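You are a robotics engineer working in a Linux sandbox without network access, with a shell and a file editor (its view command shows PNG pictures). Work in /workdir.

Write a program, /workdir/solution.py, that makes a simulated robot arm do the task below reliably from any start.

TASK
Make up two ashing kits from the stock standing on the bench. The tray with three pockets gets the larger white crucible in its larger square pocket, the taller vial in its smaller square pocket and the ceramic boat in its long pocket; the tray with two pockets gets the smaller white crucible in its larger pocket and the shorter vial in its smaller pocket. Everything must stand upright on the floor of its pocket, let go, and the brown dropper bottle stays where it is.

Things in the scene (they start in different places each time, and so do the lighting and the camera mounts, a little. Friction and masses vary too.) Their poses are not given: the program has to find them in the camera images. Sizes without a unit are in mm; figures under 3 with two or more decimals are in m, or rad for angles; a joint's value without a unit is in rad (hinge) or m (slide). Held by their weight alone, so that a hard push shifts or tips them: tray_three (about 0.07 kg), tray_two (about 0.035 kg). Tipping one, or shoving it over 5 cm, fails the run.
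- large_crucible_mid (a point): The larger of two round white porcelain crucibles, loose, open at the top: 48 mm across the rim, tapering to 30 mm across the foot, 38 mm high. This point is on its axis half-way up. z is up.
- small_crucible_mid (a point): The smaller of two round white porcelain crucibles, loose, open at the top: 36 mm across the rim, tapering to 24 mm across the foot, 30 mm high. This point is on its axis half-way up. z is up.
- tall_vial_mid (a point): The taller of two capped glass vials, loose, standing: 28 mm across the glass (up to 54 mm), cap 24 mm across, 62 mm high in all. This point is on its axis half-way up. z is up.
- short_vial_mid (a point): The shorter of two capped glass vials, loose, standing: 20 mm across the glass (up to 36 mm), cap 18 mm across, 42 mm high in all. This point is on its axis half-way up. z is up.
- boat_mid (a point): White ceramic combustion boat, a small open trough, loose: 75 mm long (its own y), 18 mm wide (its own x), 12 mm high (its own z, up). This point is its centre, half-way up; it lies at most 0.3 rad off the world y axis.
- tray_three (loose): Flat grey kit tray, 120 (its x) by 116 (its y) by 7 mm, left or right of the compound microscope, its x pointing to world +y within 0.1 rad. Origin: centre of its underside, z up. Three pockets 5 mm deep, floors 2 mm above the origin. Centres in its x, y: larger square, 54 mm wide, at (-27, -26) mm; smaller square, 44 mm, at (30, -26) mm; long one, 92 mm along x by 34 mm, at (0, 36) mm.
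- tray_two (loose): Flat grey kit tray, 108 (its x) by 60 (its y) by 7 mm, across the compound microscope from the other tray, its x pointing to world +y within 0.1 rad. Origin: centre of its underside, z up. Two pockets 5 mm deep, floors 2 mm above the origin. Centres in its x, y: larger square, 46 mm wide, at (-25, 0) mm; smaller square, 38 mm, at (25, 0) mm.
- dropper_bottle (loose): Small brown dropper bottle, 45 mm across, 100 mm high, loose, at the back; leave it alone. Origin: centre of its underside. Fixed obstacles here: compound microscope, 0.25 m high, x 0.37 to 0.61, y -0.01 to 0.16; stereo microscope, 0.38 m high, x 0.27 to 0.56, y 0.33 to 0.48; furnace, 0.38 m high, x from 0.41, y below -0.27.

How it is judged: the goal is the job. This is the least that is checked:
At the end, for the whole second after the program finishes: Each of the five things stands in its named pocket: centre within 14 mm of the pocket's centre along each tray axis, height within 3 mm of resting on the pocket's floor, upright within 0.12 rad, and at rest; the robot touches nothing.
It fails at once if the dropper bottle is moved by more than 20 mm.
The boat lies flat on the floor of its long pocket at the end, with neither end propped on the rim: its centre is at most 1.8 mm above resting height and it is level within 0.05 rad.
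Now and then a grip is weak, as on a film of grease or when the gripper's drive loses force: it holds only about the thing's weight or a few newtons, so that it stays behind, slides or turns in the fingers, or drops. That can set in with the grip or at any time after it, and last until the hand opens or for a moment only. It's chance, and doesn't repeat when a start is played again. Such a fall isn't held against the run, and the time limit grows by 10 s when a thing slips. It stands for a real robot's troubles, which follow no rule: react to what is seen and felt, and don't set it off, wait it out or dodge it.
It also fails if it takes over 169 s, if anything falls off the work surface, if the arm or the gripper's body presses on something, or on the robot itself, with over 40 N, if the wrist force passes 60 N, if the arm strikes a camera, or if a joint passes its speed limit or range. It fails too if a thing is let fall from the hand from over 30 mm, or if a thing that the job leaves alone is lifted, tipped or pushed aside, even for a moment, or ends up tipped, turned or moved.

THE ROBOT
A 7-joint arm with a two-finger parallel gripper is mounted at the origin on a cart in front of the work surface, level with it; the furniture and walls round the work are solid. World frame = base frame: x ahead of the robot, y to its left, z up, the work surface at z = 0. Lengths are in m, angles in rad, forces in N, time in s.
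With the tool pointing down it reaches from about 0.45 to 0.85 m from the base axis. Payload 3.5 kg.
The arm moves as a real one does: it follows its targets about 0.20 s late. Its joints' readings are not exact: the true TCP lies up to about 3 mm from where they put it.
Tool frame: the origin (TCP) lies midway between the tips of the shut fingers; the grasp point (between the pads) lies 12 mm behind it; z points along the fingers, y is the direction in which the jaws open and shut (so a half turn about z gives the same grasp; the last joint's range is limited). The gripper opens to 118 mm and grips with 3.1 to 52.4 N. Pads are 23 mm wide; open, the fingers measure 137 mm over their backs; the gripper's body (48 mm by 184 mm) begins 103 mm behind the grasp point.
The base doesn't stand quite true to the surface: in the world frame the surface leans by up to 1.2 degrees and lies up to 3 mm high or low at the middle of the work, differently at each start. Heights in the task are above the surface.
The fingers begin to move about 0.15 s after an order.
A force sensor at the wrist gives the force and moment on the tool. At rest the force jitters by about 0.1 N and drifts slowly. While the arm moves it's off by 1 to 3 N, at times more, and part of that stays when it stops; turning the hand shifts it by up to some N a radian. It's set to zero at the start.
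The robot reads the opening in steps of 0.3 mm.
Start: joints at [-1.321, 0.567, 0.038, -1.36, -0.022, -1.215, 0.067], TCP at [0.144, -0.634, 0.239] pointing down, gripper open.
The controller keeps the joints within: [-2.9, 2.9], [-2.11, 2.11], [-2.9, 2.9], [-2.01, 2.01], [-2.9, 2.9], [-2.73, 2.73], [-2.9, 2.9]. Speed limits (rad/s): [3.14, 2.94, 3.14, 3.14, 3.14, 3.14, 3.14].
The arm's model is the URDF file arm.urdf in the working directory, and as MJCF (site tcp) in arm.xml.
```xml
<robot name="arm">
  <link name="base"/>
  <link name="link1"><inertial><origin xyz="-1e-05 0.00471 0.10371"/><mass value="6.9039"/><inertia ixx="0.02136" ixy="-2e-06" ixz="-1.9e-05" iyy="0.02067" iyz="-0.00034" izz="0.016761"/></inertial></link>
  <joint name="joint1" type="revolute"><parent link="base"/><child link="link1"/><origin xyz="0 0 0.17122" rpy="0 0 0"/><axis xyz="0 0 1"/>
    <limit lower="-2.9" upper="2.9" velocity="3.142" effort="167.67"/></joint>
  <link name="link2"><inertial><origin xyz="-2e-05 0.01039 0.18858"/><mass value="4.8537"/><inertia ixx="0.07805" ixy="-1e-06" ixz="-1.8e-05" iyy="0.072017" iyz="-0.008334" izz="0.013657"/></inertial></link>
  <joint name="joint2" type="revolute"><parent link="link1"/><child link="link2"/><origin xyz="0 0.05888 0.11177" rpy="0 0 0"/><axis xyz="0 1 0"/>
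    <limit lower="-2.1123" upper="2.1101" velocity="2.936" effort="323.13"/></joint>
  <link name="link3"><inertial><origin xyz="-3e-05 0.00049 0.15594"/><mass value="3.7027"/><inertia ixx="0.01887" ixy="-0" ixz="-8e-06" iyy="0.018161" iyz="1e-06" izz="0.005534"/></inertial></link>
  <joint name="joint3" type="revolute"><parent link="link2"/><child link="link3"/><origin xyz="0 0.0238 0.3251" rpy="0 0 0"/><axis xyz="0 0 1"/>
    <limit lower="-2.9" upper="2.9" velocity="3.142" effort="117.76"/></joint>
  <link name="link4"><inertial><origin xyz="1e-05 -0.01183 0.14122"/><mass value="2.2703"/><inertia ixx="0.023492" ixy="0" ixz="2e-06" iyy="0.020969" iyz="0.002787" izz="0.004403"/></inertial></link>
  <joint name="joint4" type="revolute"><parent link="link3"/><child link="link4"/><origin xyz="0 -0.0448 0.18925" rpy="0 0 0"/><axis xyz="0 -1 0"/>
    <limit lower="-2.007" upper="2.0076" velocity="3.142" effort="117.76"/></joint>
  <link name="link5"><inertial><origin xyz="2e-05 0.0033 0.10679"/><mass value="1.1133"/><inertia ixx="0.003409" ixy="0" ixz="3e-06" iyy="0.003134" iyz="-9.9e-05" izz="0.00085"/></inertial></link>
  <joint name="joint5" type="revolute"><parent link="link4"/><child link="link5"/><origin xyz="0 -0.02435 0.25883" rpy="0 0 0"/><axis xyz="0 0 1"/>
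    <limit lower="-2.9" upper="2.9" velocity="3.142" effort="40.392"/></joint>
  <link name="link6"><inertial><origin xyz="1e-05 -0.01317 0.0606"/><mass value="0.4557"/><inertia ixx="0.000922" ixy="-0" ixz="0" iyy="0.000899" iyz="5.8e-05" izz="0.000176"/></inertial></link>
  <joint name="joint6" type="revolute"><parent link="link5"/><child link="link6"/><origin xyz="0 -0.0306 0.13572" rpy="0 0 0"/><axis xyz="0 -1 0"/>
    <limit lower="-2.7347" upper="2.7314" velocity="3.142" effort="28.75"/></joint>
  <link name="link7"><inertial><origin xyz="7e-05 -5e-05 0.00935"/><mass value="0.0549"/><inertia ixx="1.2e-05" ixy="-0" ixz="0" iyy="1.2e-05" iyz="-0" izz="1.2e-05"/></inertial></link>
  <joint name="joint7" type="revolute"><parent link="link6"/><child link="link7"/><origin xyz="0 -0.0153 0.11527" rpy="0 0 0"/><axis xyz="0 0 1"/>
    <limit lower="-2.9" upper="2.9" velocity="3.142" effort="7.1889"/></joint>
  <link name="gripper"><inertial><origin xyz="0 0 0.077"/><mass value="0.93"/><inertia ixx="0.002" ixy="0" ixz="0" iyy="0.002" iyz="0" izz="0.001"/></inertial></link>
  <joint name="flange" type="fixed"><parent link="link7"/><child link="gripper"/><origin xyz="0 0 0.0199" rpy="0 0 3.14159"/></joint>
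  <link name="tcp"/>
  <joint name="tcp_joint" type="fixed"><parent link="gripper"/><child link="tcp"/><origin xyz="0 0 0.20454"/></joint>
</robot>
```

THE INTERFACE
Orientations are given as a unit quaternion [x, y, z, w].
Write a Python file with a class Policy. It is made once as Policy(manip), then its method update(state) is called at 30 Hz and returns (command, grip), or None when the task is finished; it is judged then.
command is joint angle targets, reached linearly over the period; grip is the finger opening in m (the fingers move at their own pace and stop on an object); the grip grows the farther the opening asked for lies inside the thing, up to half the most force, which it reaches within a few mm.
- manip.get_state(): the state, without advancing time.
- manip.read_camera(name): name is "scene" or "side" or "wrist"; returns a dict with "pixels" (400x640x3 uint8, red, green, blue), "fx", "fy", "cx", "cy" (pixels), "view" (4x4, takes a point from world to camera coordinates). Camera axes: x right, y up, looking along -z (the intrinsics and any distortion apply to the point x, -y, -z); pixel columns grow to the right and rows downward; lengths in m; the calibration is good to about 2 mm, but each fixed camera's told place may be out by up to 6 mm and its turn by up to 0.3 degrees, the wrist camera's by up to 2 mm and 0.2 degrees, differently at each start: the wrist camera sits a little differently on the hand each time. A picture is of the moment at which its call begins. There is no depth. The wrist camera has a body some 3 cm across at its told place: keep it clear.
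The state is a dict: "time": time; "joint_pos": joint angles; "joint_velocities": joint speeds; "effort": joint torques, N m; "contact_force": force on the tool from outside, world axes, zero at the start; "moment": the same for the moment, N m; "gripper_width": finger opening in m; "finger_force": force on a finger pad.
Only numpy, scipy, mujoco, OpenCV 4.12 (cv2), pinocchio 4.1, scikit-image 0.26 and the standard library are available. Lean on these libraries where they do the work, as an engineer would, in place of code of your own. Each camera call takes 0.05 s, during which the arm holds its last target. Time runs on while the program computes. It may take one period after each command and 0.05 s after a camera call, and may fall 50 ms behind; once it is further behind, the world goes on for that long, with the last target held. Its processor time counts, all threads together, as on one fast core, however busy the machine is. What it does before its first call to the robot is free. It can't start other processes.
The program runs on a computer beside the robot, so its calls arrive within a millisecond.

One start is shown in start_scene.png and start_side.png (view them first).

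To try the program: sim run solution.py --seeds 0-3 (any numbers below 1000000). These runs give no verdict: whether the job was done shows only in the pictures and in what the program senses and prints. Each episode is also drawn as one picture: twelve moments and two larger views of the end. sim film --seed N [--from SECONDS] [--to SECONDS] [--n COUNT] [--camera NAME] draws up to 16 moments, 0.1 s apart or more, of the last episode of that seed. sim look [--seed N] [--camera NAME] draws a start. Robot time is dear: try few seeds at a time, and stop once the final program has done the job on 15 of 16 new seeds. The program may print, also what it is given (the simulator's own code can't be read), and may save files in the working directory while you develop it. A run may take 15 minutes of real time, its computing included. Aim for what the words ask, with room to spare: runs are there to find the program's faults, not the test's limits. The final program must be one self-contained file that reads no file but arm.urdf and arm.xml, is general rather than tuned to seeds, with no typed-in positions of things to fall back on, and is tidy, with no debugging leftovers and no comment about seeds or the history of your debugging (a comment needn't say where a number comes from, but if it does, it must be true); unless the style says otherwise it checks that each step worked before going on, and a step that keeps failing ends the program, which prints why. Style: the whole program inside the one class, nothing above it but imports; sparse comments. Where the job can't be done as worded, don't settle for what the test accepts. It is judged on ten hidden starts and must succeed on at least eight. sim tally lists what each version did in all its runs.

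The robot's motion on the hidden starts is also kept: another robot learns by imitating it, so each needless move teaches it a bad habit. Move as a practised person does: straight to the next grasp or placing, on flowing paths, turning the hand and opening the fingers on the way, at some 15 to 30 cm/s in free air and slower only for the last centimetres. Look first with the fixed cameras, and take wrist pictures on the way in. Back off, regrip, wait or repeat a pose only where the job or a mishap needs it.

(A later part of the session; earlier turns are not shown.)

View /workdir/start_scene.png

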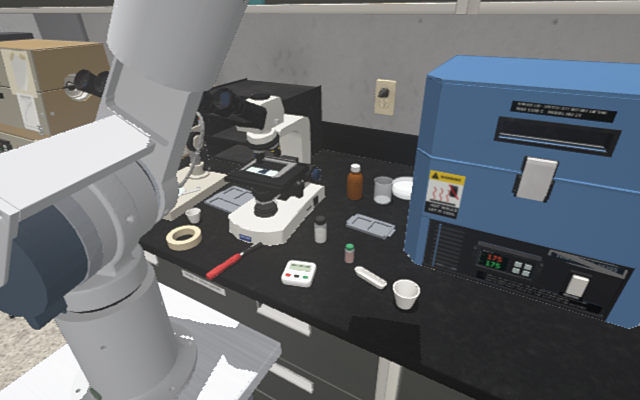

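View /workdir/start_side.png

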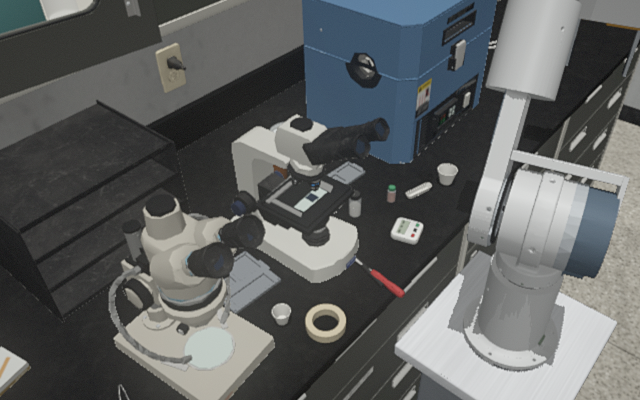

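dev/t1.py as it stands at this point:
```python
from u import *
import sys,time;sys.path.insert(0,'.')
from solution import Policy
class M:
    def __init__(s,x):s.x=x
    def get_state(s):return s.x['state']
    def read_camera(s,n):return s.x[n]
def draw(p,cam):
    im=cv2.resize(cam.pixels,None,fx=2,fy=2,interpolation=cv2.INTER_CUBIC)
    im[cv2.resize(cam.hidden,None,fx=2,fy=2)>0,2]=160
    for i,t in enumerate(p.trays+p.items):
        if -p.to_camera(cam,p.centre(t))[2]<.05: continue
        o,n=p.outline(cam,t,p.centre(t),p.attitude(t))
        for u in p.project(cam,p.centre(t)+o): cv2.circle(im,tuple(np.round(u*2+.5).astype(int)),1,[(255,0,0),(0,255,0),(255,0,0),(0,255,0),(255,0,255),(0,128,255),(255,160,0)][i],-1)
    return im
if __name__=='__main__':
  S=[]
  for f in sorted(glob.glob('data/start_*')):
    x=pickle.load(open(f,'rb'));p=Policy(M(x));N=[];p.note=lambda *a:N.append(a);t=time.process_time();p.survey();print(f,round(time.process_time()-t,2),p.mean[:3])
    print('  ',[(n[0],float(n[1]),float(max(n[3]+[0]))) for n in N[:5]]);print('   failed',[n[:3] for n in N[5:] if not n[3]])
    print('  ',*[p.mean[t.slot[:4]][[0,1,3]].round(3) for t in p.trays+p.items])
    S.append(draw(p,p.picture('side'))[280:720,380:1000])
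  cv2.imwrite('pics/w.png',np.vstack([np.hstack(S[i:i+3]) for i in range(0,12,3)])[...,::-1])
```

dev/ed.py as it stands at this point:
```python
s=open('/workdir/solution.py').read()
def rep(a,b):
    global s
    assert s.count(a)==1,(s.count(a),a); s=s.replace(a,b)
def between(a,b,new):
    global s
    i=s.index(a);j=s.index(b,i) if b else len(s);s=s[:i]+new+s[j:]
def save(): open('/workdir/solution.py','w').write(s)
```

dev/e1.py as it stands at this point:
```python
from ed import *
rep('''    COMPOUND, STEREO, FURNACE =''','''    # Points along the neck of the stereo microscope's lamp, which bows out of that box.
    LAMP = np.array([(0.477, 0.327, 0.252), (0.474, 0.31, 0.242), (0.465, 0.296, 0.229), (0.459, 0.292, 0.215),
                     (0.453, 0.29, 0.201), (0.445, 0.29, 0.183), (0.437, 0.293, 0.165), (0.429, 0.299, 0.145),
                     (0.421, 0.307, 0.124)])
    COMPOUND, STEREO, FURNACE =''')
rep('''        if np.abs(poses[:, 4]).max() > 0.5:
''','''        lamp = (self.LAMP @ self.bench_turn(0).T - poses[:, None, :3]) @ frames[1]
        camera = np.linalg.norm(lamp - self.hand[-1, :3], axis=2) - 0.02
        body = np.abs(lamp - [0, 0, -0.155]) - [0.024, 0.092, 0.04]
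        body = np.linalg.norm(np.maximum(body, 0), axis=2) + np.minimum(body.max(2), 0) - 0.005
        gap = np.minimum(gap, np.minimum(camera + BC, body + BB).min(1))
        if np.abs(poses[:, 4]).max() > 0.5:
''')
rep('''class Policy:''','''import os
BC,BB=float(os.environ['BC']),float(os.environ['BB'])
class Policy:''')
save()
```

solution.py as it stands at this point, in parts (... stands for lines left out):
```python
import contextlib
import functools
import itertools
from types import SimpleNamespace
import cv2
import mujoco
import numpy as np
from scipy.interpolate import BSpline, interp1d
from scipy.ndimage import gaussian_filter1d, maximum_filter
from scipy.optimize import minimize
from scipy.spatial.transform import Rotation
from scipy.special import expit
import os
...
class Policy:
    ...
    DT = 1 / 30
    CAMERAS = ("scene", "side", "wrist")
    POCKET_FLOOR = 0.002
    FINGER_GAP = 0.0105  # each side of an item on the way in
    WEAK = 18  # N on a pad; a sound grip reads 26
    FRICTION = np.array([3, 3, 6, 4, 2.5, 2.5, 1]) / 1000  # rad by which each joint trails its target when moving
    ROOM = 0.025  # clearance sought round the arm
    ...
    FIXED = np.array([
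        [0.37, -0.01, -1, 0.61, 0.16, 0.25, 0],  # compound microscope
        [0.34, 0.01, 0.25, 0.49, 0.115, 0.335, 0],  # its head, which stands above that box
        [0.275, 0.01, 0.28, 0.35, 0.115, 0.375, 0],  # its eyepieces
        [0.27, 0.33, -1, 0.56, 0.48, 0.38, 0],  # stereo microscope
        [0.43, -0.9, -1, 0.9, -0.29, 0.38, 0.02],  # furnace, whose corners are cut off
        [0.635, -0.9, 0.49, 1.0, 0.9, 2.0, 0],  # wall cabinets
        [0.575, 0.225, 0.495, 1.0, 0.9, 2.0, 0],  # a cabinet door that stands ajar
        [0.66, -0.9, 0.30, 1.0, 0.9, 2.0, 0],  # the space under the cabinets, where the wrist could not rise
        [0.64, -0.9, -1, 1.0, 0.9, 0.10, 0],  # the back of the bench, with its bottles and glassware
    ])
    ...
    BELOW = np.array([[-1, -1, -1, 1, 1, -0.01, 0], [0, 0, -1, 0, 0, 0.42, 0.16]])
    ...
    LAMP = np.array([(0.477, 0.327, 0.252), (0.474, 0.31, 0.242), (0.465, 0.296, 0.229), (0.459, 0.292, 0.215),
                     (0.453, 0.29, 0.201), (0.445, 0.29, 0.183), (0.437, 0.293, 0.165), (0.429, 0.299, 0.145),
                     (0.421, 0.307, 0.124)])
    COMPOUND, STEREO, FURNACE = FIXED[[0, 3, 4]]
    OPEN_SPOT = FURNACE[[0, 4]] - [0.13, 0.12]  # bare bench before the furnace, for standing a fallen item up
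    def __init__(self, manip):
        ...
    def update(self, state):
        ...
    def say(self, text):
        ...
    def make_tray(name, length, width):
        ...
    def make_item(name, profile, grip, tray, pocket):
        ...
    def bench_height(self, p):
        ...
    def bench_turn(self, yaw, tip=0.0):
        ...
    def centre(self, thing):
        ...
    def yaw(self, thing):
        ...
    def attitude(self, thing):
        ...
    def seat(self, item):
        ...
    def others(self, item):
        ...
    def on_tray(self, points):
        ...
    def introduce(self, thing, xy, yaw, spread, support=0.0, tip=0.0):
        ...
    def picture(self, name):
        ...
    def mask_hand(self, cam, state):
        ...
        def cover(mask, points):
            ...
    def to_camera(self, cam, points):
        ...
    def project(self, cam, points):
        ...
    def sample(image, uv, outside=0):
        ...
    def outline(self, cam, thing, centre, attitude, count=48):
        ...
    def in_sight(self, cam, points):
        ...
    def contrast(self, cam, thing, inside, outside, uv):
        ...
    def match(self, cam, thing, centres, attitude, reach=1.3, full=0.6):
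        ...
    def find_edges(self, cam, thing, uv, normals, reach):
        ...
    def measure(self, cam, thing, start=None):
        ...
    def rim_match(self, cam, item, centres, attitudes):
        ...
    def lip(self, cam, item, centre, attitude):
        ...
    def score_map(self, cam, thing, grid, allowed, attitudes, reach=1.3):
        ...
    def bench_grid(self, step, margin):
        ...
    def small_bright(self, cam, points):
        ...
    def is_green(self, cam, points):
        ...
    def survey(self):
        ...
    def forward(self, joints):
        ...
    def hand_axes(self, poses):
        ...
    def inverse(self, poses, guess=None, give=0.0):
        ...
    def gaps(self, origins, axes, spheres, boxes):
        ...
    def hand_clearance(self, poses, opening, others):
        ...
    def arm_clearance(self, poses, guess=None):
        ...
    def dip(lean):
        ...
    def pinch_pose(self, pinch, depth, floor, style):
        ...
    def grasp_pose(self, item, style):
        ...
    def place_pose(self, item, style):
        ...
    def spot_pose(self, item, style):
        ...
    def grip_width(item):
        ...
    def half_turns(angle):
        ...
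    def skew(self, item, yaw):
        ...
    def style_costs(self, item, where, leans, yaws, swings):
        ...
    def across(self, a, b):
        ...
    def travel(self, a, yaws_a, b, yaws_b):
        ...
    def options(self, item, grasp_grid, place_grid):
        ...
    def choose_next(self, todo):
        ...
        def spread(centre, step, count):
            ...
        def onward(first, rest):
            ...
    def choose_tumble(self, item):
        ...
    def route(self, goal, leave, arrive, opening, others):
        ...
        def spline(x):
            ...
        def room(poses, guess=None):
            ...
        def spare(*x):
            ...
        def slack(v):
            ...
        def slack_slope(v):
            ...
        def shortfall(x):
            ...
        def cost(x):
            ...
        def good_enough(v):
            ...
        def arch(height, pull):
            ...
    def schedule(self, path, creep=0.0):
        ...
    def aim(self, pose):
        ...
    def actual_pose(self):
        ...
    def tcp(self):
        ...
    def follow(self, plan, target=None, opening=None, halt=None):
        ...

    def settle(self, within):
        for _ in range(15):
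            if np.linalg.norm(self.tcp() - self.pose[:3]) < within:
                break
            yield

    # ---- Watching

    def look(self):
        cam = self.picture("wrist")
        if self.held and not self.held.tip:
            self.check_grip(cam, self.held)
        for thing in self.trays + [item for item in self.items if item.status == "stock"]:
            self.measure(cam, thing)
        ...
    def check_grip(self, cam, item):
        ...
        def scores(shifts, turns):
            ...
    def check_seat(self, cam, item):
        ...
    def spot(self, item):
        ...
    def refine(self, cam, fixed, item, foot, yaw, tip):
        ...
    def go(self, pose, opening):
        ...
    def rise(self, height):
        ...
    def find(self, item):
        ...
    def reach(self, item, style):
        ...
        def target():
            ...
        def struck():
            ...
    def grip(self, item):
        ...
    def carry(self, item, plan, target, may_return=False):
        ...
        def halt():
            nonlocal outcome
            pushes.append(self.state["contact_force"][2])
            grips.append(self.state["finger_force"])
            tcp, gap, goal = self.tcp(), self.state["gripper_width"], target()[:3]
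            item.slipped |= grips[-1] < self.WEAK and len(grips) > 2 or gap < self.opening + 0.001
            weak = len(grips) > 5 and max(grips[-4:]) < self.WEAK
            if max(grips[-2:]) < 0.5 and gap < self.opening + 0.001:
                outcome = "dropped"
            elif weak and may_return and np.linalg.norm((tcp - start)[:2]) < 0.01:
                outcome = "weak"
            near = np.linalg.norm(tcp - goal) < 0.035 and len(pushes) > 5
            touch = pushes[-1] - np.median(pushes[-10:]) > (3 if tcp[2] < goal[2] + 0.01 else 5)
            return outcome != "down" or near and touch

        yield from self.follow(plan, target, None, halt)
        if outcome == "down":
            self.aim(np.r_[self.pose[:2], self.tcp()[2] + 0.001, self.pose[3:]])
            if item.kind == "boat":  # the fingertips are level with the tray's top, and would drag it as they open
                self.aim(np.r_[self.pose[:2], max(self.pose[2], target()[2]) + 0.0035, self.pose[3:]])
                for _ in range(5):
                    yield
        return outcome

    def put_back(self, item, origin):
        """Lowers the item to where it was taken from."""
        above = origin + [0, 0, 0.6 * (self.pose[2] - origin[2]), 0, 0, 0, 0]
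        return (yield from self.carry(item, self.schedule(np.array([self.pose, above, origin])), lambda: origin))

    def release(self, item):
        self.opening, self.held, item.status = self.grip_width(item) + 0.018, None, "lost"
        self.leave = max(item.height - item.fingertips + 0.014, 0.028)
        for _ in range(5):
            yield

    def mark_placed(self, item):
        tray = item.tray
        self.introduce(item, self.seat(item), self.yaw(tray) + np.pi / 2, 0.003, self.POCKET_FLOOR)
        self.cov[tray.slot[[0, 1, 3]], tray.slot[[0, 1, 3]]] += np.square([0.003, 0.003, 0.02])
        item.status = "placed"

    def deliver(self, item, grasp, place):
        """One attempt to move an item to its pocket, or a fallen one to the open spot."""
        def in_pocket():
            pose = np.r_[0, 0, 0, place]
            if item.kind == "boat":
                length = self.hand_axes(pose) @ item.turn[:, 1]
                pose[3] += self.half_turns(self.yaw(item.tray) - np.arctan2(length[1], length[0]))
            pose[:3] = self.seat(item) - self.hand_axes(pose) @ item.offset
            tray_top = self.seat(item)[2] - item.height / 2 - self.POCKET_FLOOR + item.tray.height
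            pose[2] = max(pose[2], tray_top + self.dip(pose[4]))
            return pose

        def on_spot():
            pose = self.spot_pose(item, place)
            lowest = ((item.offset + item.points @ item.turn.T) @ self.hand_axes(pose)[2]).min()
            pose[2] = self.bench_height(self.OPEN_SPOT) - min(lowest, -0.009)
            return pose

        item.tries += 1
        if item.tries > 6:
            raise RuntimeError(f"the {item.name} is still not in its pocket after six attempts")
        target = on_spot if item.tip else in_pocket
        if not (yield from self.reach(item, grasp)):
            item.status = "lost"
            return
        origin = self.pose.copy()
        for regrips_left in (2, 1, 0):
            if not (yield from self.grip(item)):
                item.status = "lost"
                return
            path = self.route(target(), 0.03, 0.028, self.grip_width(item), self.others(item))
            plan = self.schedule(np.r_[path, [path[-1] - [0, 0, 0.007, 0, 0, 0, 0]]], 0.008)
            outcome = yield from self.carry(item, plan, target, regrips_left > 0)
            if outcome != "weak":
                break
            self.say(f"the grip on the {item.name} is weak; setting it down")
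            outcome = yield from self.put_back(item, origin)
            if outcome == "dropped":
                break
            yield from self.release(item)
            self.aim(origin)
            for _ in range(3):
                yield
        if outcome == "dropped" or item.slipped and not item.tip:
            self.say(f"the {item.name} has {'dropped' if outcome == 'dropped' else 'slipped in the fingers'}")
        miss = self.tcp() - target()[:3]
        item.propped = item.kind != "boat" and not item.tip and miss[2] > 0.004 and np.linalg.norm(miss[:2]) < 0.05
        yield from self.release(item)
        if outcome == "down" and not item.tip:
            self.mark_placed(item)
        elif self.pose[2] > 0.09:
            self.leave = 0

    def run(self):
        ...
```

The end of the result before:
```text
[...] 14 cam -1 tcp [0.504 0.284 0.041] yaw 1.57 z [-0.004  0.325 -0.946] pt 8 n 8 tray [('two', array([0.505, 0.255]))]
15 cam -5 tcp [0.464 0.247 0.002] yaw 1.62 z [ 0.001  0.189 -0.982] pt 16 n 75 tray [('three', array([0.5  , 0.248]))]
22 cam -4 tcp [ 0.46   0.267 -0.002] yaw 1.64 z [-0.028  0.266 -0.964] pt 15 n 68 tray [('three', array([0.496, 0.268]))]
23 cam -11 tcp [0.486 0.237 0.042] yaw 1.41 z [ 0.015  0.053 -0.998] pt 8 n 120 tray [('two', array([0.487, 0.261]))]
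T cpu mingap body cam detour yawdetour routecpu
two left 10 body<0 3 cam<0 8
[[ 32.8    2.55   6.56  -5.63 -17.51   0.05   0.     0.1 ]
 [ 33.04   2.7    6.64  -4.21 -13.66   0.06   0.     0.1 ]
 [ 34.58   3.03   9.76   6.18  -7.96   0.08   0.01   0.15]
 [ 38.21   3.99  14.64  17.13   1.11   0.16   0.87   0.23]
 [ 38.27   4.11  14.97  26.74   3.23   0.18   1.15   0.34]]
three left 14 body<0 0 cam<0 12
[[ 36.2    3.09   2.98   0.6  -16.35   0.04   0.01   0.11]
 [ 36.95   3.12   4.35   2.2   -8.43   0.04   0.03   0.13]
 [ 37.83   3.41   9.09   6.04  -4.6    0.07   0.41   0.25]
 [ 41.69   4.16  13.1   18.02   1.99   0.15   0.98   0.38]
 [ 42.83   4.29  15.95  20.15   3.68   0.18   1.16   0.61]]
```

```bash
cd /workdir && cp dev/v9.py solution.py && awk 'length>120' solution.py; diff dev/v8.py solution.py; sim tally | tail -70
```

```text
123c123
<                                status="stock", options=None, tries=0, propped=False, ruled_out=None)
---
>                                status="stock", options=None, tries=0, propped=False, slipped=False, ruled_out=None)
803a804,805
>         if any(item.status == "placed" and not item.slipped for item in self.items) and not self.held:
>             looks = sorted(looks + [0.35])  # while what was just let go still shows between the fingers
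810c812
<                 wanted = target() - goal
---
>                 wanted = target() - goal if target else wanted
842c844
<             if item.status == "placed":
---
>             if item.status == "placed" or item.status == "stock" and item.propped:
880a883,885
>                 if item.status != "stock":
>                     self.say(f"the {item.name} is seen {1000 * np.linalg.norm(centre - seat):.0f} mm off the middle of "
>                              + ("its pocket, but touched down high" if item.propped else "its pocket"))
882,883d886
<                 self.say(f"the {item.name} is seen {1000 * np.linalg.norm(centre - seat):.0f} mm off the middle of its "
<                          + ("pocket, but touched down high; taking it up again" if item.propped else "pocket"))
versions 1-8: 32 runs
version 9, dev/logged.py: 2 runs, on seeds 1,10; peak wrist force 22 N, highest fall 14 mm, largest shift of a thing to be left alone 0 mm
version 10, dev/logged.py: 1 runs, on seeds 2; peak wrist force 18 N, highest fall 7 mm, largest shift of a thing to be left alone 0 mm
version 11, dev/logged.py: 4 runs, on seeds 12-15; peak wrist force 14 N, highest fall 0 mm, largest shift of a thing to be left alone 0 mm
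version 12, dev/logged.py: 1 runs, on seeds 14; peak wrist force 2 N, highest fall 0 mm, largest shift of a thing to be left alone 0 mm
version 13, dev/logged.py: 3 runs, on seeds 2,13-14; peak wrist force 85 N, highest fall 0 mm, largest shift of a thing to be left alone 0 mm
version 14, dev/logged.py: 4 runs, on seeds 13-14,16-17; peak wrist force 19 N, highest fall 0 mm, largest shift of a thing to be left alone 0 mm
version 15, solution.py: 4 runs, on seeds 100-103; peak wrist force 16 N, highest fall 0 mm, largest shift of a thing to be left alone 0 mm
version 16, dev/logged.py: 1 runs, on seeds 101; peak wrist force 13 N, highest fall 0 mm, largest shift of a thing to be left alone 0 mm
version 17, dev/logged.py: 3 runs, on seeds 8,100-101; peak wrist force 14 N, highest fall 0 mm, largest shift of a thing to be left alone 0 mm
version 18, dev/logged.py: 2 runs, on seeds 8,101; peak wrist force 14 N, highest fall 0 mm, largest shift of a thing to be left alone 0 mm
version 19, dev/logged.py: 2 runs, on seeds 18-19; peak wrist force 15 N, highest fall 0 mm, largest shift of a thing to be left alone 0 mm
version 20, solution.py: 4 runs, on seeds 200-203; peak wrist force 22 N, highest fall 0 mm, largest shift of a thing to be left alone 0 mm
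The program as it stands hasn't run.
```

```bash
cd /workdir && md5sum solution.py && sim run solution.py --seeds 300-303
```

```text
7cad98dbb8bb16bb1ed906170ed25c1c  solution.py
seed 300: ran (36.28 s, 0.77 s of it while the program computed)
  peaks (forces smoothed over 0.04 s; joint_speed as a share of its limit): {'wrist_N': 9.76, 'joint_speed': 0.54}
  printed:
      9.9 s: the tall vial is seen 0 mm off the middle of its pocket
     14.8 s: the large crucible is seen 0 mm off the middle of its pocket
     22.3 s: the short vial is seen 2 mm off the middle of its pocket
     27.1 s: the small crucible is seen 0 mm off the middle of its pocket
     34.3 s: the boat is seen 2 mm off the middle of its pocket
     34.9 s: both kits are made up
seed 301: ran (35.67 s, 0.57 s of it while the program computed)
  peaks (forces smoothed over 0.04 s; joint_speed as a share of its limit): {'wrist_N': 11.01, 'joint_speed': 0.54}
  printed:
      9.1 s: the large crucible is seen 1 mm off the middle of its pocket
     16.5 s: the small crucible has slipped in the fingers
     17.4 s: the small crucible is seen 2 mm off the middle of its pocket
     21.9 s: the short vial is seen 2 mm off the middle of its pocket
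     29.1 s: the boat is seen 4 mm off the middle of its pocket
     33.7 s: the tall vial is seen 6 mm off the middle of its pocket
     34.3 s: both kits are made up
seed 302: stopped at 13.52 s: the force at the wrist passed 60 N (13.52 s, 0.89 s of it while the program computed)
  peaks (forces smoothed over 0.04 s; joint_speed as a share of its limit): {'wrist_N': 64.56, 'joint_speed': 0.54}
seed 303: ran (35.0 s, 0.83 s of it while the program computed)
  peaks (forces smoothed over 0.04 s; joint_speed as a share of its limit): {'wrist_N': 12.29, 'joint_speed': 0.54}
  printed:
      6.7 s: the short vial is seen 1 mm off the middle of its pocket
     11.8 s: the small crucible is seen 0 mm off the middle of its pocket
     18.8 s: the tall vial is seen 2 mm off the middle of its pocket
     27.7 s: the boat is seen 1 mm off the middle of its pocket
     33.0 s: the large crucible is seen 0 mm off the middle of its pocket
     33.6 s: both kits are made up
seed 300 drawn, picture: /workdir/pics/film_67_300.png
seed 301 drawn, picture: /workdir/pics/film_67_301.png
seed 302 drawn, picture: /workdir/pics/film_67_302.png
seed 303 drawn, picture: /workdir/pics/film_67_303.png
4 run
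```

View /workdir/pics/film_67_302.png

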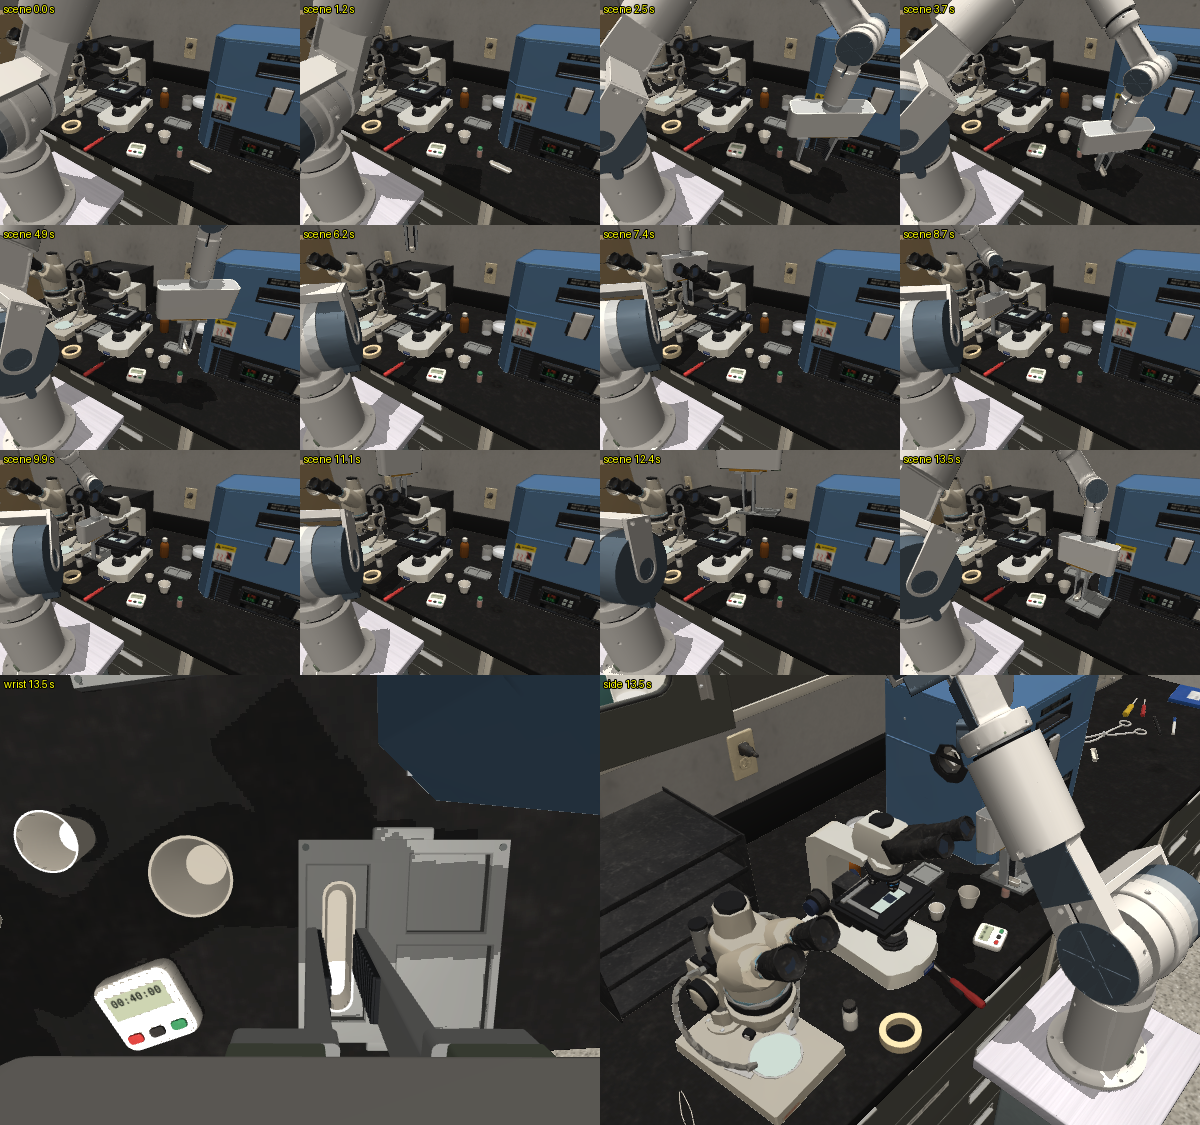

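```bash
cd /workdir && cat > dev/stop.py <<'EOF'

class Policy(Policy):
    def carry(s, item, plan, target, may_return=False):
        r = yield from super().carry(item, plan, target, may_return)
        print('carry', item.name, r, s.state['time'], 'tcp', s.tcp(), 'pose', s.pose, 'target', target(), 'tray', s.centre(item.tray), 'offset', item.offset, 'seat', s.seat(item))
        return r
    def run(s):
        for _ in super().run():
            if s.state['time'] > 10.3: return
            yield
EOF
cat solution.py dev/tail.py dev/stop.py > dev/logged.py; sim run dev/logged.py --seeds 302
```

```text
seed 302: ran (11.78 s, 0.82 s of it while the program computed)
  peaks (forces smoothed over 0.04 s; joint_speed as a share of its limit): {'wrist_N': 6.85, 'joint_speed': 0.54}
  printed:
    carry boat down 8.7 tcp [0.4448 0.2444 0.0095] pose [ 0.4447  0.2445  0.0143  1.5809 -0.195   0.     -0.49  ] target [ 0.4447  0.2445  0.0088  1.5809 -0.195   0.     -0.49  ] tray [0.4808 0.2441 0.004 ] offset [-0.0004  0.     -0.002 ] seat [0.4447 0.2437 0.008 ]
      9.3 s: the boat is seen 2 mm off the middle of its pocket
    key 53860
seed 302 drawn, picture: /workdir/pics/film_68_302.png
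1 run
```

```bash
cd /workdir && cat > dev/t25.py <<'EOF'
from t1 import *
log,pics=pickle.load(open(f'data/run_{sys.argv[1]}.pkl','rb'))
p=Policy(None)
for st,cmd,g,h in log:
    if float(sys.argv[2])<st['time']<float(sys.argv[3]):
        o=p.forward(np.array([st['joint_pos'],cmd]))[0][:,-1]*1e3
        print(f"{st['time']:.2f} tcp {o[0].round(1)} cmdz {o[1,2]:.1f} F {np.round(st['contact_force'],1)} w {st['gripper_width']*1e3:.1f} cmd {g*1e3:.1f} ff {st['finger_force']:.1f} {h}")
EOF
python3 dev/t25.py 53860 7.9 9.8; sim film --seed 302 --from 8.4 --to 9.9 --n 16 --camera wrist
```

```text
7.93 tcp [442.3 243.3  29.7] cmdz 13.1 F [-1.6  0.6 -1.3] w 17.1 cmd 13.5 ff 26.2 boat
7.97 tcp [442.5 243.4  27. ] cmdz 12.4 F [-0.4  0.9 -0.7] w 17.1 cmd 13.5 ff 26.2 boat
8.00 tcp [442.9 243.7  24.5] cmdz 11.8 F [-0.1 -0.1 -0.4] w 17.1 cmd 13.5 ff 26.2 boat
8.03 tcp [443.2 244.1  22.3] cmdz 11.3 F [ 0.   0.3 -1.4] w 17.1 cmd 13.5 ff 26.2 boat
8.07 tcp [443.4 244.4  20.4] cmdz 10.9 F [-0.  -0.2 -1.2] w 17.1 cmd 13.5 ff 26.2 boat
8.10 tcp [443.6 244.7  18.7] cmdz 10.5 F [-0.1  0.2 -0.9] w 17.1 cmd 13.5 ff 26.2 boat
8.13 tcp [443.8 244.8  17.2] cmdz 10.2 F [-0.7  0.3 -1.2] w 17.1 cmd 13.5 ff 26.2 boat
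8.17 tcp [443.9 244.9  15.9] cmdz 10.0 F [-1.4  0.  -0.7] w 17.1 cmd 13.5 ff 26.2 boat
8.20 tcp [444.1 244.9  14.8] cmdz 9.7 F [-1.1 -0.1 -0.8] w 17.1 cmd 13.5 ff 26.2 boat
8.23 tcp [444.2 244.8  13.9] cmdz 9.5 F [-0.7 -0.1 -0.3] w 17.1 cmd 13.5 ff 26.2 boat
8.27 tcp [444.3 244.7  13.1] cmdz 9.3 F [-0.6  0.3 -0.6] w 17.1 cmd 13.5 ff 26.2 boat
8.30 tcp [444.4 244.7  12.5] cmdz 9.2 F [-0.2  0.1 -0.5] w 17.1 cmd 13.5 ff 26.2 boat
8.33 tcp [444.5 244.6  11.9] cmdz 9.0 F [-0.3  0.1 -0.8] w 17.1 cmd 13.5 ff 26.2 boat
8.37 tcp [444.6 244.5  11.4] cmdz 8.8 F [ 0.1  0.2 -0.4] w 17.1 cmd 13.5 ff 26.2 boat
8.40 tcp [444.7 244.5  11. ] cmdz 8.6 F [-0.3  0.3 -0.2] w 17.1 cmd 13.5 ff 26.2 boat
8.43 tcp [444.7 244.4  10.6] cmdz 8.4 F [-0.1  0.5 -0.1] w 17.1 cmd 13.5 ff 26.2 boat
8.47 tcp [444.7 244.5  10.3] cmdz 8.2 F [-0.3  0.3  0.8] w 17.1 cmd 13.5 ff 26.2 boat
8.50 tcp [444.8 244.4  10. ] cmdz 8.0 F [-0.6 -0.   2.3] w 17.1 cmd 13.5 ff 26.2 boat
8.53 tcp [444.8 244.4   9.8] cmdz 15.9 F [-0.6 -0.1  3.7] w 17.1 cmd 13.5 ff 26.4 boat
8.57 tcp [444.8 244.4   9.6] cmdz 14.3 F [-0.7 -0.4  6.1] w 17.1 cmd 13.5 ff 26.8 boat
8.60 tcp [444.8 244.4   9.5] cmdz 14.3 F [-1.  -0.4  7.4] w 17.1 cmd 13.5 ff 27.4 boat
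8.63 tcp [444.9 244.4   9.5] cmdz 14.3 F [-1.  -0.5  7.2] w 17.1 cmd 13.5 ff 27.4 boat
8.67 tcp [444.8 244.4   9.5] cmdz 14.3 F [-1.2 -0.7  7.3] w 17.1 cmd 13.5 ff 27.5 boat
8.70 tcp [444.8 244.4   9.5] cmdz 14.3 F [-1.2  0.7  6.5] w 17.1 cmd 36.0 ff 27.6 None
8.73 tcp [444.8 244.2   9.6] cmdz 14.3 F [-0.7  1.   4.5] w 17.1 cmd 36.0 ff 27.3 None
8.77 tcp [444.9 243.9   9.8] cmdz 14.3 F [-0.8  0.6  2.4] w 17.1 cmd 36.0 ff 26.5 None
8.80 tcp [444.9 243.5  10.1] cmdz 14.3 F [-0.7  0.3  0.8] w 17.1 cmd 36.0 ff 26.2 None
8.83 tcp [444.9 243.2  10.4] cmdz 14.3 F [-0.5  0.3 -0.7] w 17.1 cmd 36.0 ff 26.2 None
8.87 tcp [445.1 243.   10.8] cmdz 15.1 F [-0.6 -0.2 -0.7] w 18.0 cmd 36.0 ff 0.7 None
8.95 tcp [445.4 242.9  12. ] cmdz 16.1 F [-0.1  0.8 -0.3] w 30.5 cmd 36.0 ff 0.0 None
8.98 tcp [445.5 242.9  12.4] cmdz 18.0 F [-0.1 -0.1 -0.1] w 33.3 cmd 36.0 ff 0.0 None
9.02 tcp [445.5 243.1  12.7] cmdz 20.8 F [-0.6  0.   0. ] w 34.5 cmd 36.0 ff 0.0 None
9.05 tcp [445.6 243.3  13.1] cmdz 24.7 F [-0.3  0.2 -0.7] w 35.5 cmd 36.0 ff 0.0 None
9.08 tcp [445.6 243.2  13.7] cmdz 29.6 F [ 0.   0.5 -0.5] w 35.8 cmd 36.0 ff 0.0 None
9.12 tcp [445.3 243.2  14.5] cmdz 35.6 F [-0.4  0.4 -0.3] w 35.8 cmd 36.0 ff 0.0 None
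9.15 tcp [445.  243.1  15.8] cmdz 42.7 F [-0.5  0.3 -0.1] w 35.8 cmd 36.0 ff 0.0 None
9.18 tcp [444.7 242.7  17.8] cmdz 50.7 F [-1.3  0.8 -0.3] w 36.1 cmd 36.0 ff 0.0 None
9.22 tcp [444.4 242.4  20.4] cmdz 59.6 F [-0.4 -0.8 -0.7] w 36.1 cmd 36.0 ff 0.0 None
9.25 tcp [443.9 242.1  23.8] cmdz 76.7 F [-0.9 -0.5 -1.6] w 36.1 cmd 36.0 ff 0.0 None
9.28 tcp [443.3 241.8  27.9] cmdz 94.2 F [-1.4 -0.6 -0.6] w 36.1 cmd 41.0 ff 0.0 None
9.37 tcp [442.7 241.2  42.9] cmdz 104.1 F [-0.8 -1.2 -0.3] w 36.1 cmd 41.0 ff 0.0 None
9.40 tcp [443.8 241.4  50.3] cmdz 113.9 F [-0.5  0.3  0.2] w 36.1 cmd 41.0 ff 0.0 None
9.43 tcp [445.  241.6  58.1] cmdz 123.6 F [-0.   0.8 -0.2] w 36.1 cmd 41.0 ff 0.0 None
9.47 tcp [446.2 241.3  66.3] cmdz 133.3 F [-1.4 -0.2  0.2] w 36.1 cmd 41.0 ff 0.0 None
9.50 tcp [447.7 240.9  75.1] cmdz 142.9 F [-1.   0.7 -0.9] w 37.0 cmd 41.0 ff 0.0 None
9.53 tcp [449.4 240.4  84.2] cmdz 159.8 F [-0.6  1.7 -0. ] w 38.9 cmd 41.0 ff 0.0 None
9.57 tcp [451.2 239.9  93.6] cmdz 176.5 F [-0.4 -0.4  0.5] w 40.1 cmd 41.0 ff 0.0 None
9.65 tcp [455.8 238.4 118.1] cmdz 185.9 F [-1.5 -0.6  2. ] w 40.7 cmd 41.0 ff 0.0 None
9.68 tcp [458.1 237.3 127.7] cmdz 195.4 F [-2.3  0.3  1.5] w 41.1 cmd 41.0 ff 0.0 None
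9.72 tcp [460.1 236.1 136.9] cmdz 204.9 F [-0.8  1.  -0.1] w 41.1 cmd 41.0 ff 0.0 None
9.75 tcp [461.9 234.4 146.2] cmdz 214.3 F [-0.6  0.2  0. ] w 41.1 cmd 41.0 ff 0.0 None
9.78 tcp [463.9 232.6 155.5] cmdz 223.7 F [0.5 0.5 0.2] w 41.1 cmd 41.0 ff 0.0 None
picture: /workdir/pics/part_18_302.png
```

```bash
cd /workdir && cat > dev/e1.py <<'EOF'
from ed import *
rep('''            if item.kind == "boat":  # the fingertips are level with the tray's top, and would drag it as they open
                self.aim(np.r_[self.pose[:2], max(self.pose[2], target()[2]) + 0.0035, self.pose[3:]])
                for _ in range(5):
                    yield
''','')
between('''    def release(self, item):''','''    def mark_placed''','''    def release(self, item):
        """Opens the fingers. If they jam in a pocket, shuts them again and tries a little higher."""
        shut = self.opening
        for _ in range(3):
            self.opening = self.grip_width(item) + 0.018
            for _ in range(12):
                yield
                if self.state["gripper_width"] > self.opening - 0.013:
                    self.held, item.status = None, "lost"
                    self.leave = max(item.height - item.fingertips + 0.014, 0.028)
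                    return
            self.say(f"the fingers are jammed beside the {item.name}")
            self.opening = shut
            yield from self.ease_up(self.tcp()[2] + 0.001)
        raise RuntimeError(f"the fingers will not open round the {item.name}")

''')
rep('''    # ---- Watching
''','''    def ease_up(self, height):
        """Creeps upward until the hand passes `height`; it then goes on for some 2 mm."""
        for _ in range(25):
            self.aim(self.pose + [0, 0, 0.0006, 0, 0, 0, 0])
            yield
            if self.tcp()[2] > height:
                break

    # ---- Watching
''')
rep('''np.linalg.norm(miss[:2]) < 0.05
''','''np.linalg.norm(miss[:2]) < 0.05
        if item.kind == "boat" and outcome == "down" and not item.tip:  # the fingertips have no room to open in its pocket
            yield from self.ease_up(max(self.tcp()[2], target()[2]) + 0.0003)
''')
rep("# the fingertips have no room to open in its pocket","# the fingers can't open inside its pocket")
save()
EOF
python3 dev/e1.py; awk 'length>120' solution.py
cat > dev/stop.py <<'EOF'

class Policy(Policy):
    def carry(s, item, plan, target, may_return=False):
        r = yield from super().carry(item, plan, target, may_return)
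        print('carry', item.name, r, s.state['time'], 'tcp', s.tcp(), 'target', target(), 'tray', s.centre(item.tray))
        return r
    def run(s):
        for _ in super().run():
            if s.state['time'] > 12.5: return
            yield
EOF
cat > dev/jam.py <<'EOF'

class Policy(Policy):
    first = True
    def ease_up(s, h):
        if s.first:
            s.first = False
            base = s.pose.copy()
            for k in range(60):
                s.aim(base + [0.0025*np.sin(k/5)*(1-k/60), 0, -0.003, 0, 0, 0, 0]); yield
            for k in range(8): yield
            print('pressed', s.tcp(), s.state['contact_force'])
        else:
            yield from super().ease_up(h)
EOF
cat solution.py dev/tail.py dev/stop.py > dev/logged.py; sim run dev/logged.py --seeds 302; python3 dev/t25.py 53860 8.3 9.6
```

View /workdir/pics/film_67_301.png

```text
seed 302: ran (13.96 s, 0.96 s of it while the program computed)
  peaks (forces smoothed over 0.04 s; joint_speed as a share of its limit): {'wrist_N': 2.29, 'joint_speed': 0.54}
  printed:
    carry boat weak 4.3333 tcp [ 0.342  -0.3146  0.0414] target [ 0.4457  0.2441  0.0091  1.5869 -0.195   0.     -0.49  ] tray [0.4817 0.244  0.0041]
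      4.3 s: the grip on the boat is weak; setting it down
    carry boat down 6.9167 tcp [ 0.3428 -0.3203  0.0038] target [ 0.3429 -0.3203  0.0038  0.706  -0.238   0.     -0.73  ] tray [0.4819 0.2441 0.004 ]
    key 53860
seed 302 drawn, picture: /workdir/pics/film_69_302.png
1 run
8.31 tcp [ 340.3 -316.2   49.1] cmdz 108.1 F [ 0.1 -0.9 -1. ] w 17.1 cmd 13.5 ff 26.2 boat
8.34 tcp [ 340.3 -312.9   57. ] cmdz 116.5 F [ 0.7 -1.4 -1. ] w 17.1 cmd 13.5 ff 26.2 boat
8.38 tcp [ 340.3 -309.1   65.3] cmdz 124.9 F [ 1.  -1.3  0.2] w 17.1 cmd 13.5 ff 26.2 boat
8.41 tcp [ 340.4 -304.8   73.6] cmdz 139.5 F [-0.3  0.3 -0.6] w 17.1 cmd 13.5 ff 26.2 boat
8.44 tcp [ 340.5 -300.    82.1] cmdz 153.7 F [0.3 0.6 0.1] w 17.1 cmd 13.5 ff 26.2 boat
8.53 tcp [ 340.2 -286.9  104.1] cmdz 161.9 F [ 0.3  0.7 -0.8] w 17.1 cmd 13.5 ff 26.2 boat
8.56 tcp [ 340.2 -282.   112.8] cmdz 170.2 F [0.2 0.8 0.7] w 17.1 cmd 13.5 ff 26.2 boat
8.59 tcp [ 340.  -277.1  121.1] cmdz 178.4 F [0.4 0.6 0.8] w 17.1 cmd 13.5 ff 26.2 boat
8.62 tcp [ 339.6 -272.1  129.2] cmdz 186.6 F [-2.2 -0.8  0.8] w 17.1 cmd 13.5 ff 26.2 boat
8.66 tcp [ 339.4 -266.9  137.4] cmdz 194.9 F [-1.  -1.9  1.2] w 17.1 cmd 13.5 ff 26.2 boat
8.69 tcp [ 339.4 -261.3  145.6] cmdz 203.1 F [-0.5  1.   0.3] w 17.1 cmd 13.5 ff 26.2 boat
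8.72 tcp [ 339.5 -255.5  154. ] cmdz 211.3 F [-1.1  0.8 -0.5] w 17.1 cmd 13.5 ff 26.2 boat
8.76 tcp [ 339.7 -249.7  162.3] cmdz 219.5 F [-1.8 -0.8 -1.1] w 17.1 cmd 13.5 ff 26.2 boat
8.79 tcp [ 340.  -243.9  170.7] cmdz 227.7 F [-1.7  0.1 -1.2] w 17.1 cmd 13.5 ff 26.2 boat
8.82 tcp [ 340.3 -238.2  179.1] cmdz 235.7 F [-1.   0.8 -2.6] w 17.1 cmd 13.5 ff 26.2 boat
8.86 tcp [ 340.7 -232.4  187.4] cmdz 249.9 F [-1.7 -0.8 -1. ] w 17.1 cmd 13.5 ff 26.2 boat
8.89 tcp [ 341.2 -226.5  195.8] cmdz 263.7 F [-1.   0.6 -0.5] w 17.1 cmd 13.5 ff 26.2 boat
8.97 tcp [ 341.5 -210.7  216.3] cmdz 271.3 F [ 2.6  0.8 -0.7] w 17.1 cmd 13.5 ff 26.2 boat
9.01 tcp [ 341.4 -204.3  224. ] cmdz 279.0 F [ 0.  -0.5  0.4] w 17.1 cmd 13.5 ff 26.2 boat
9.04 tcp [ 341.  -198.1  231.2] cmdz 286.6 F [ 0.8  0.5 -1.4] w 17.1 cmd 13.5 ff 26.2 boat
9.07 tcp [ 340.4 -191.8  238.3] cmdz 294.1 F [ 0.2  0.5 -1.3] w 17.1 cmd 13.5 ff 26.2 boat
9.11 tcp [ 340.3 -185.7  245.7] cmdz 301.5 F [ 1.1  0.7 -0.8] w 17.1 cmd 13.5 ff 26.2 boat
9.14 tcp [ 340.6 -179.7  253.4] cmdz 308.8 F [-0.2  0.5  0.7] w 17.1 cmd 13.5 ff 26.2 boat
9.18 tcp [ 341.1 -173.8  261.3] cmdz 316.0 F [-1.   0.7  0. ] w 17.1 cmd 13.5 ff 26.2 boat
9.21 tcp [ 341.7 -167.9  269.1] cmdz 323.1 F [-0.6  0.8 -0.6] w 17.1 cmd 13.5 ff 26.2 boat
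9.24 tcp [ 342.3 -161.7  276.8] cmdz 330.0 F [-0.  -2.   0.2] w 17.1 cmd 13.5 ff 26.2 boat
9.28 tcp [ 343.2 -155.3  284.4] cmdz 336.8 F [-2.4 -1.1 -0.1] w 17.1 cmd 13.5 ff 26.2 boat
9.31 tcp [ 344.1 -148.7  291.8] cmdz 348.3 F [-1.7 -1.  -0.2] w 17.1 cmd 13.5 ff 26.2 boat
9.34 tcp [ 345.2 -141.9  299.2] cmdz 359.3 F [-1.7 -0.6 -1. ] w 17.1 cmd 13.5 ff 26.2 boat
9.43 tcp [ 348.  -123.9  317.4] cmdz 365.2 F [-0.5  2.2  0.2] w 17.1 cmd 13.5 ff 26.2 boat
9.46 tcp [ 349.3 -116.8  324.3] cmdz 370.9 F [-0.9  0.2  0.6] w 17.1 cmd 13.5 ff 26.2 boat
9.49 tcp [ 350.5 -109.9  330.7] cmdz 376.3 F [-0.8 -0.1 -0.7] w 17.1 cmd 13.5 ff 26.2 boat
9.53 tcp [ 351.6 -102.8  337.1] cmdz 381.3 F [-0.9  1.4 -0.5] w 17.1 cmd 13.5 ff 26.2 boat
9.56 tcp [352.7 -95.5 343.4] cmdz 386.0 F [-0.1  0.5  0.9] w 17.1 cmd 13.5 ff 26.2 boat
9.59 tcp [354.  -87.9 349.6] cmdz 390.4 F [-0.2  0.3  1.3] w 17.1 cmd 13.5 ff 26.2 boat
```

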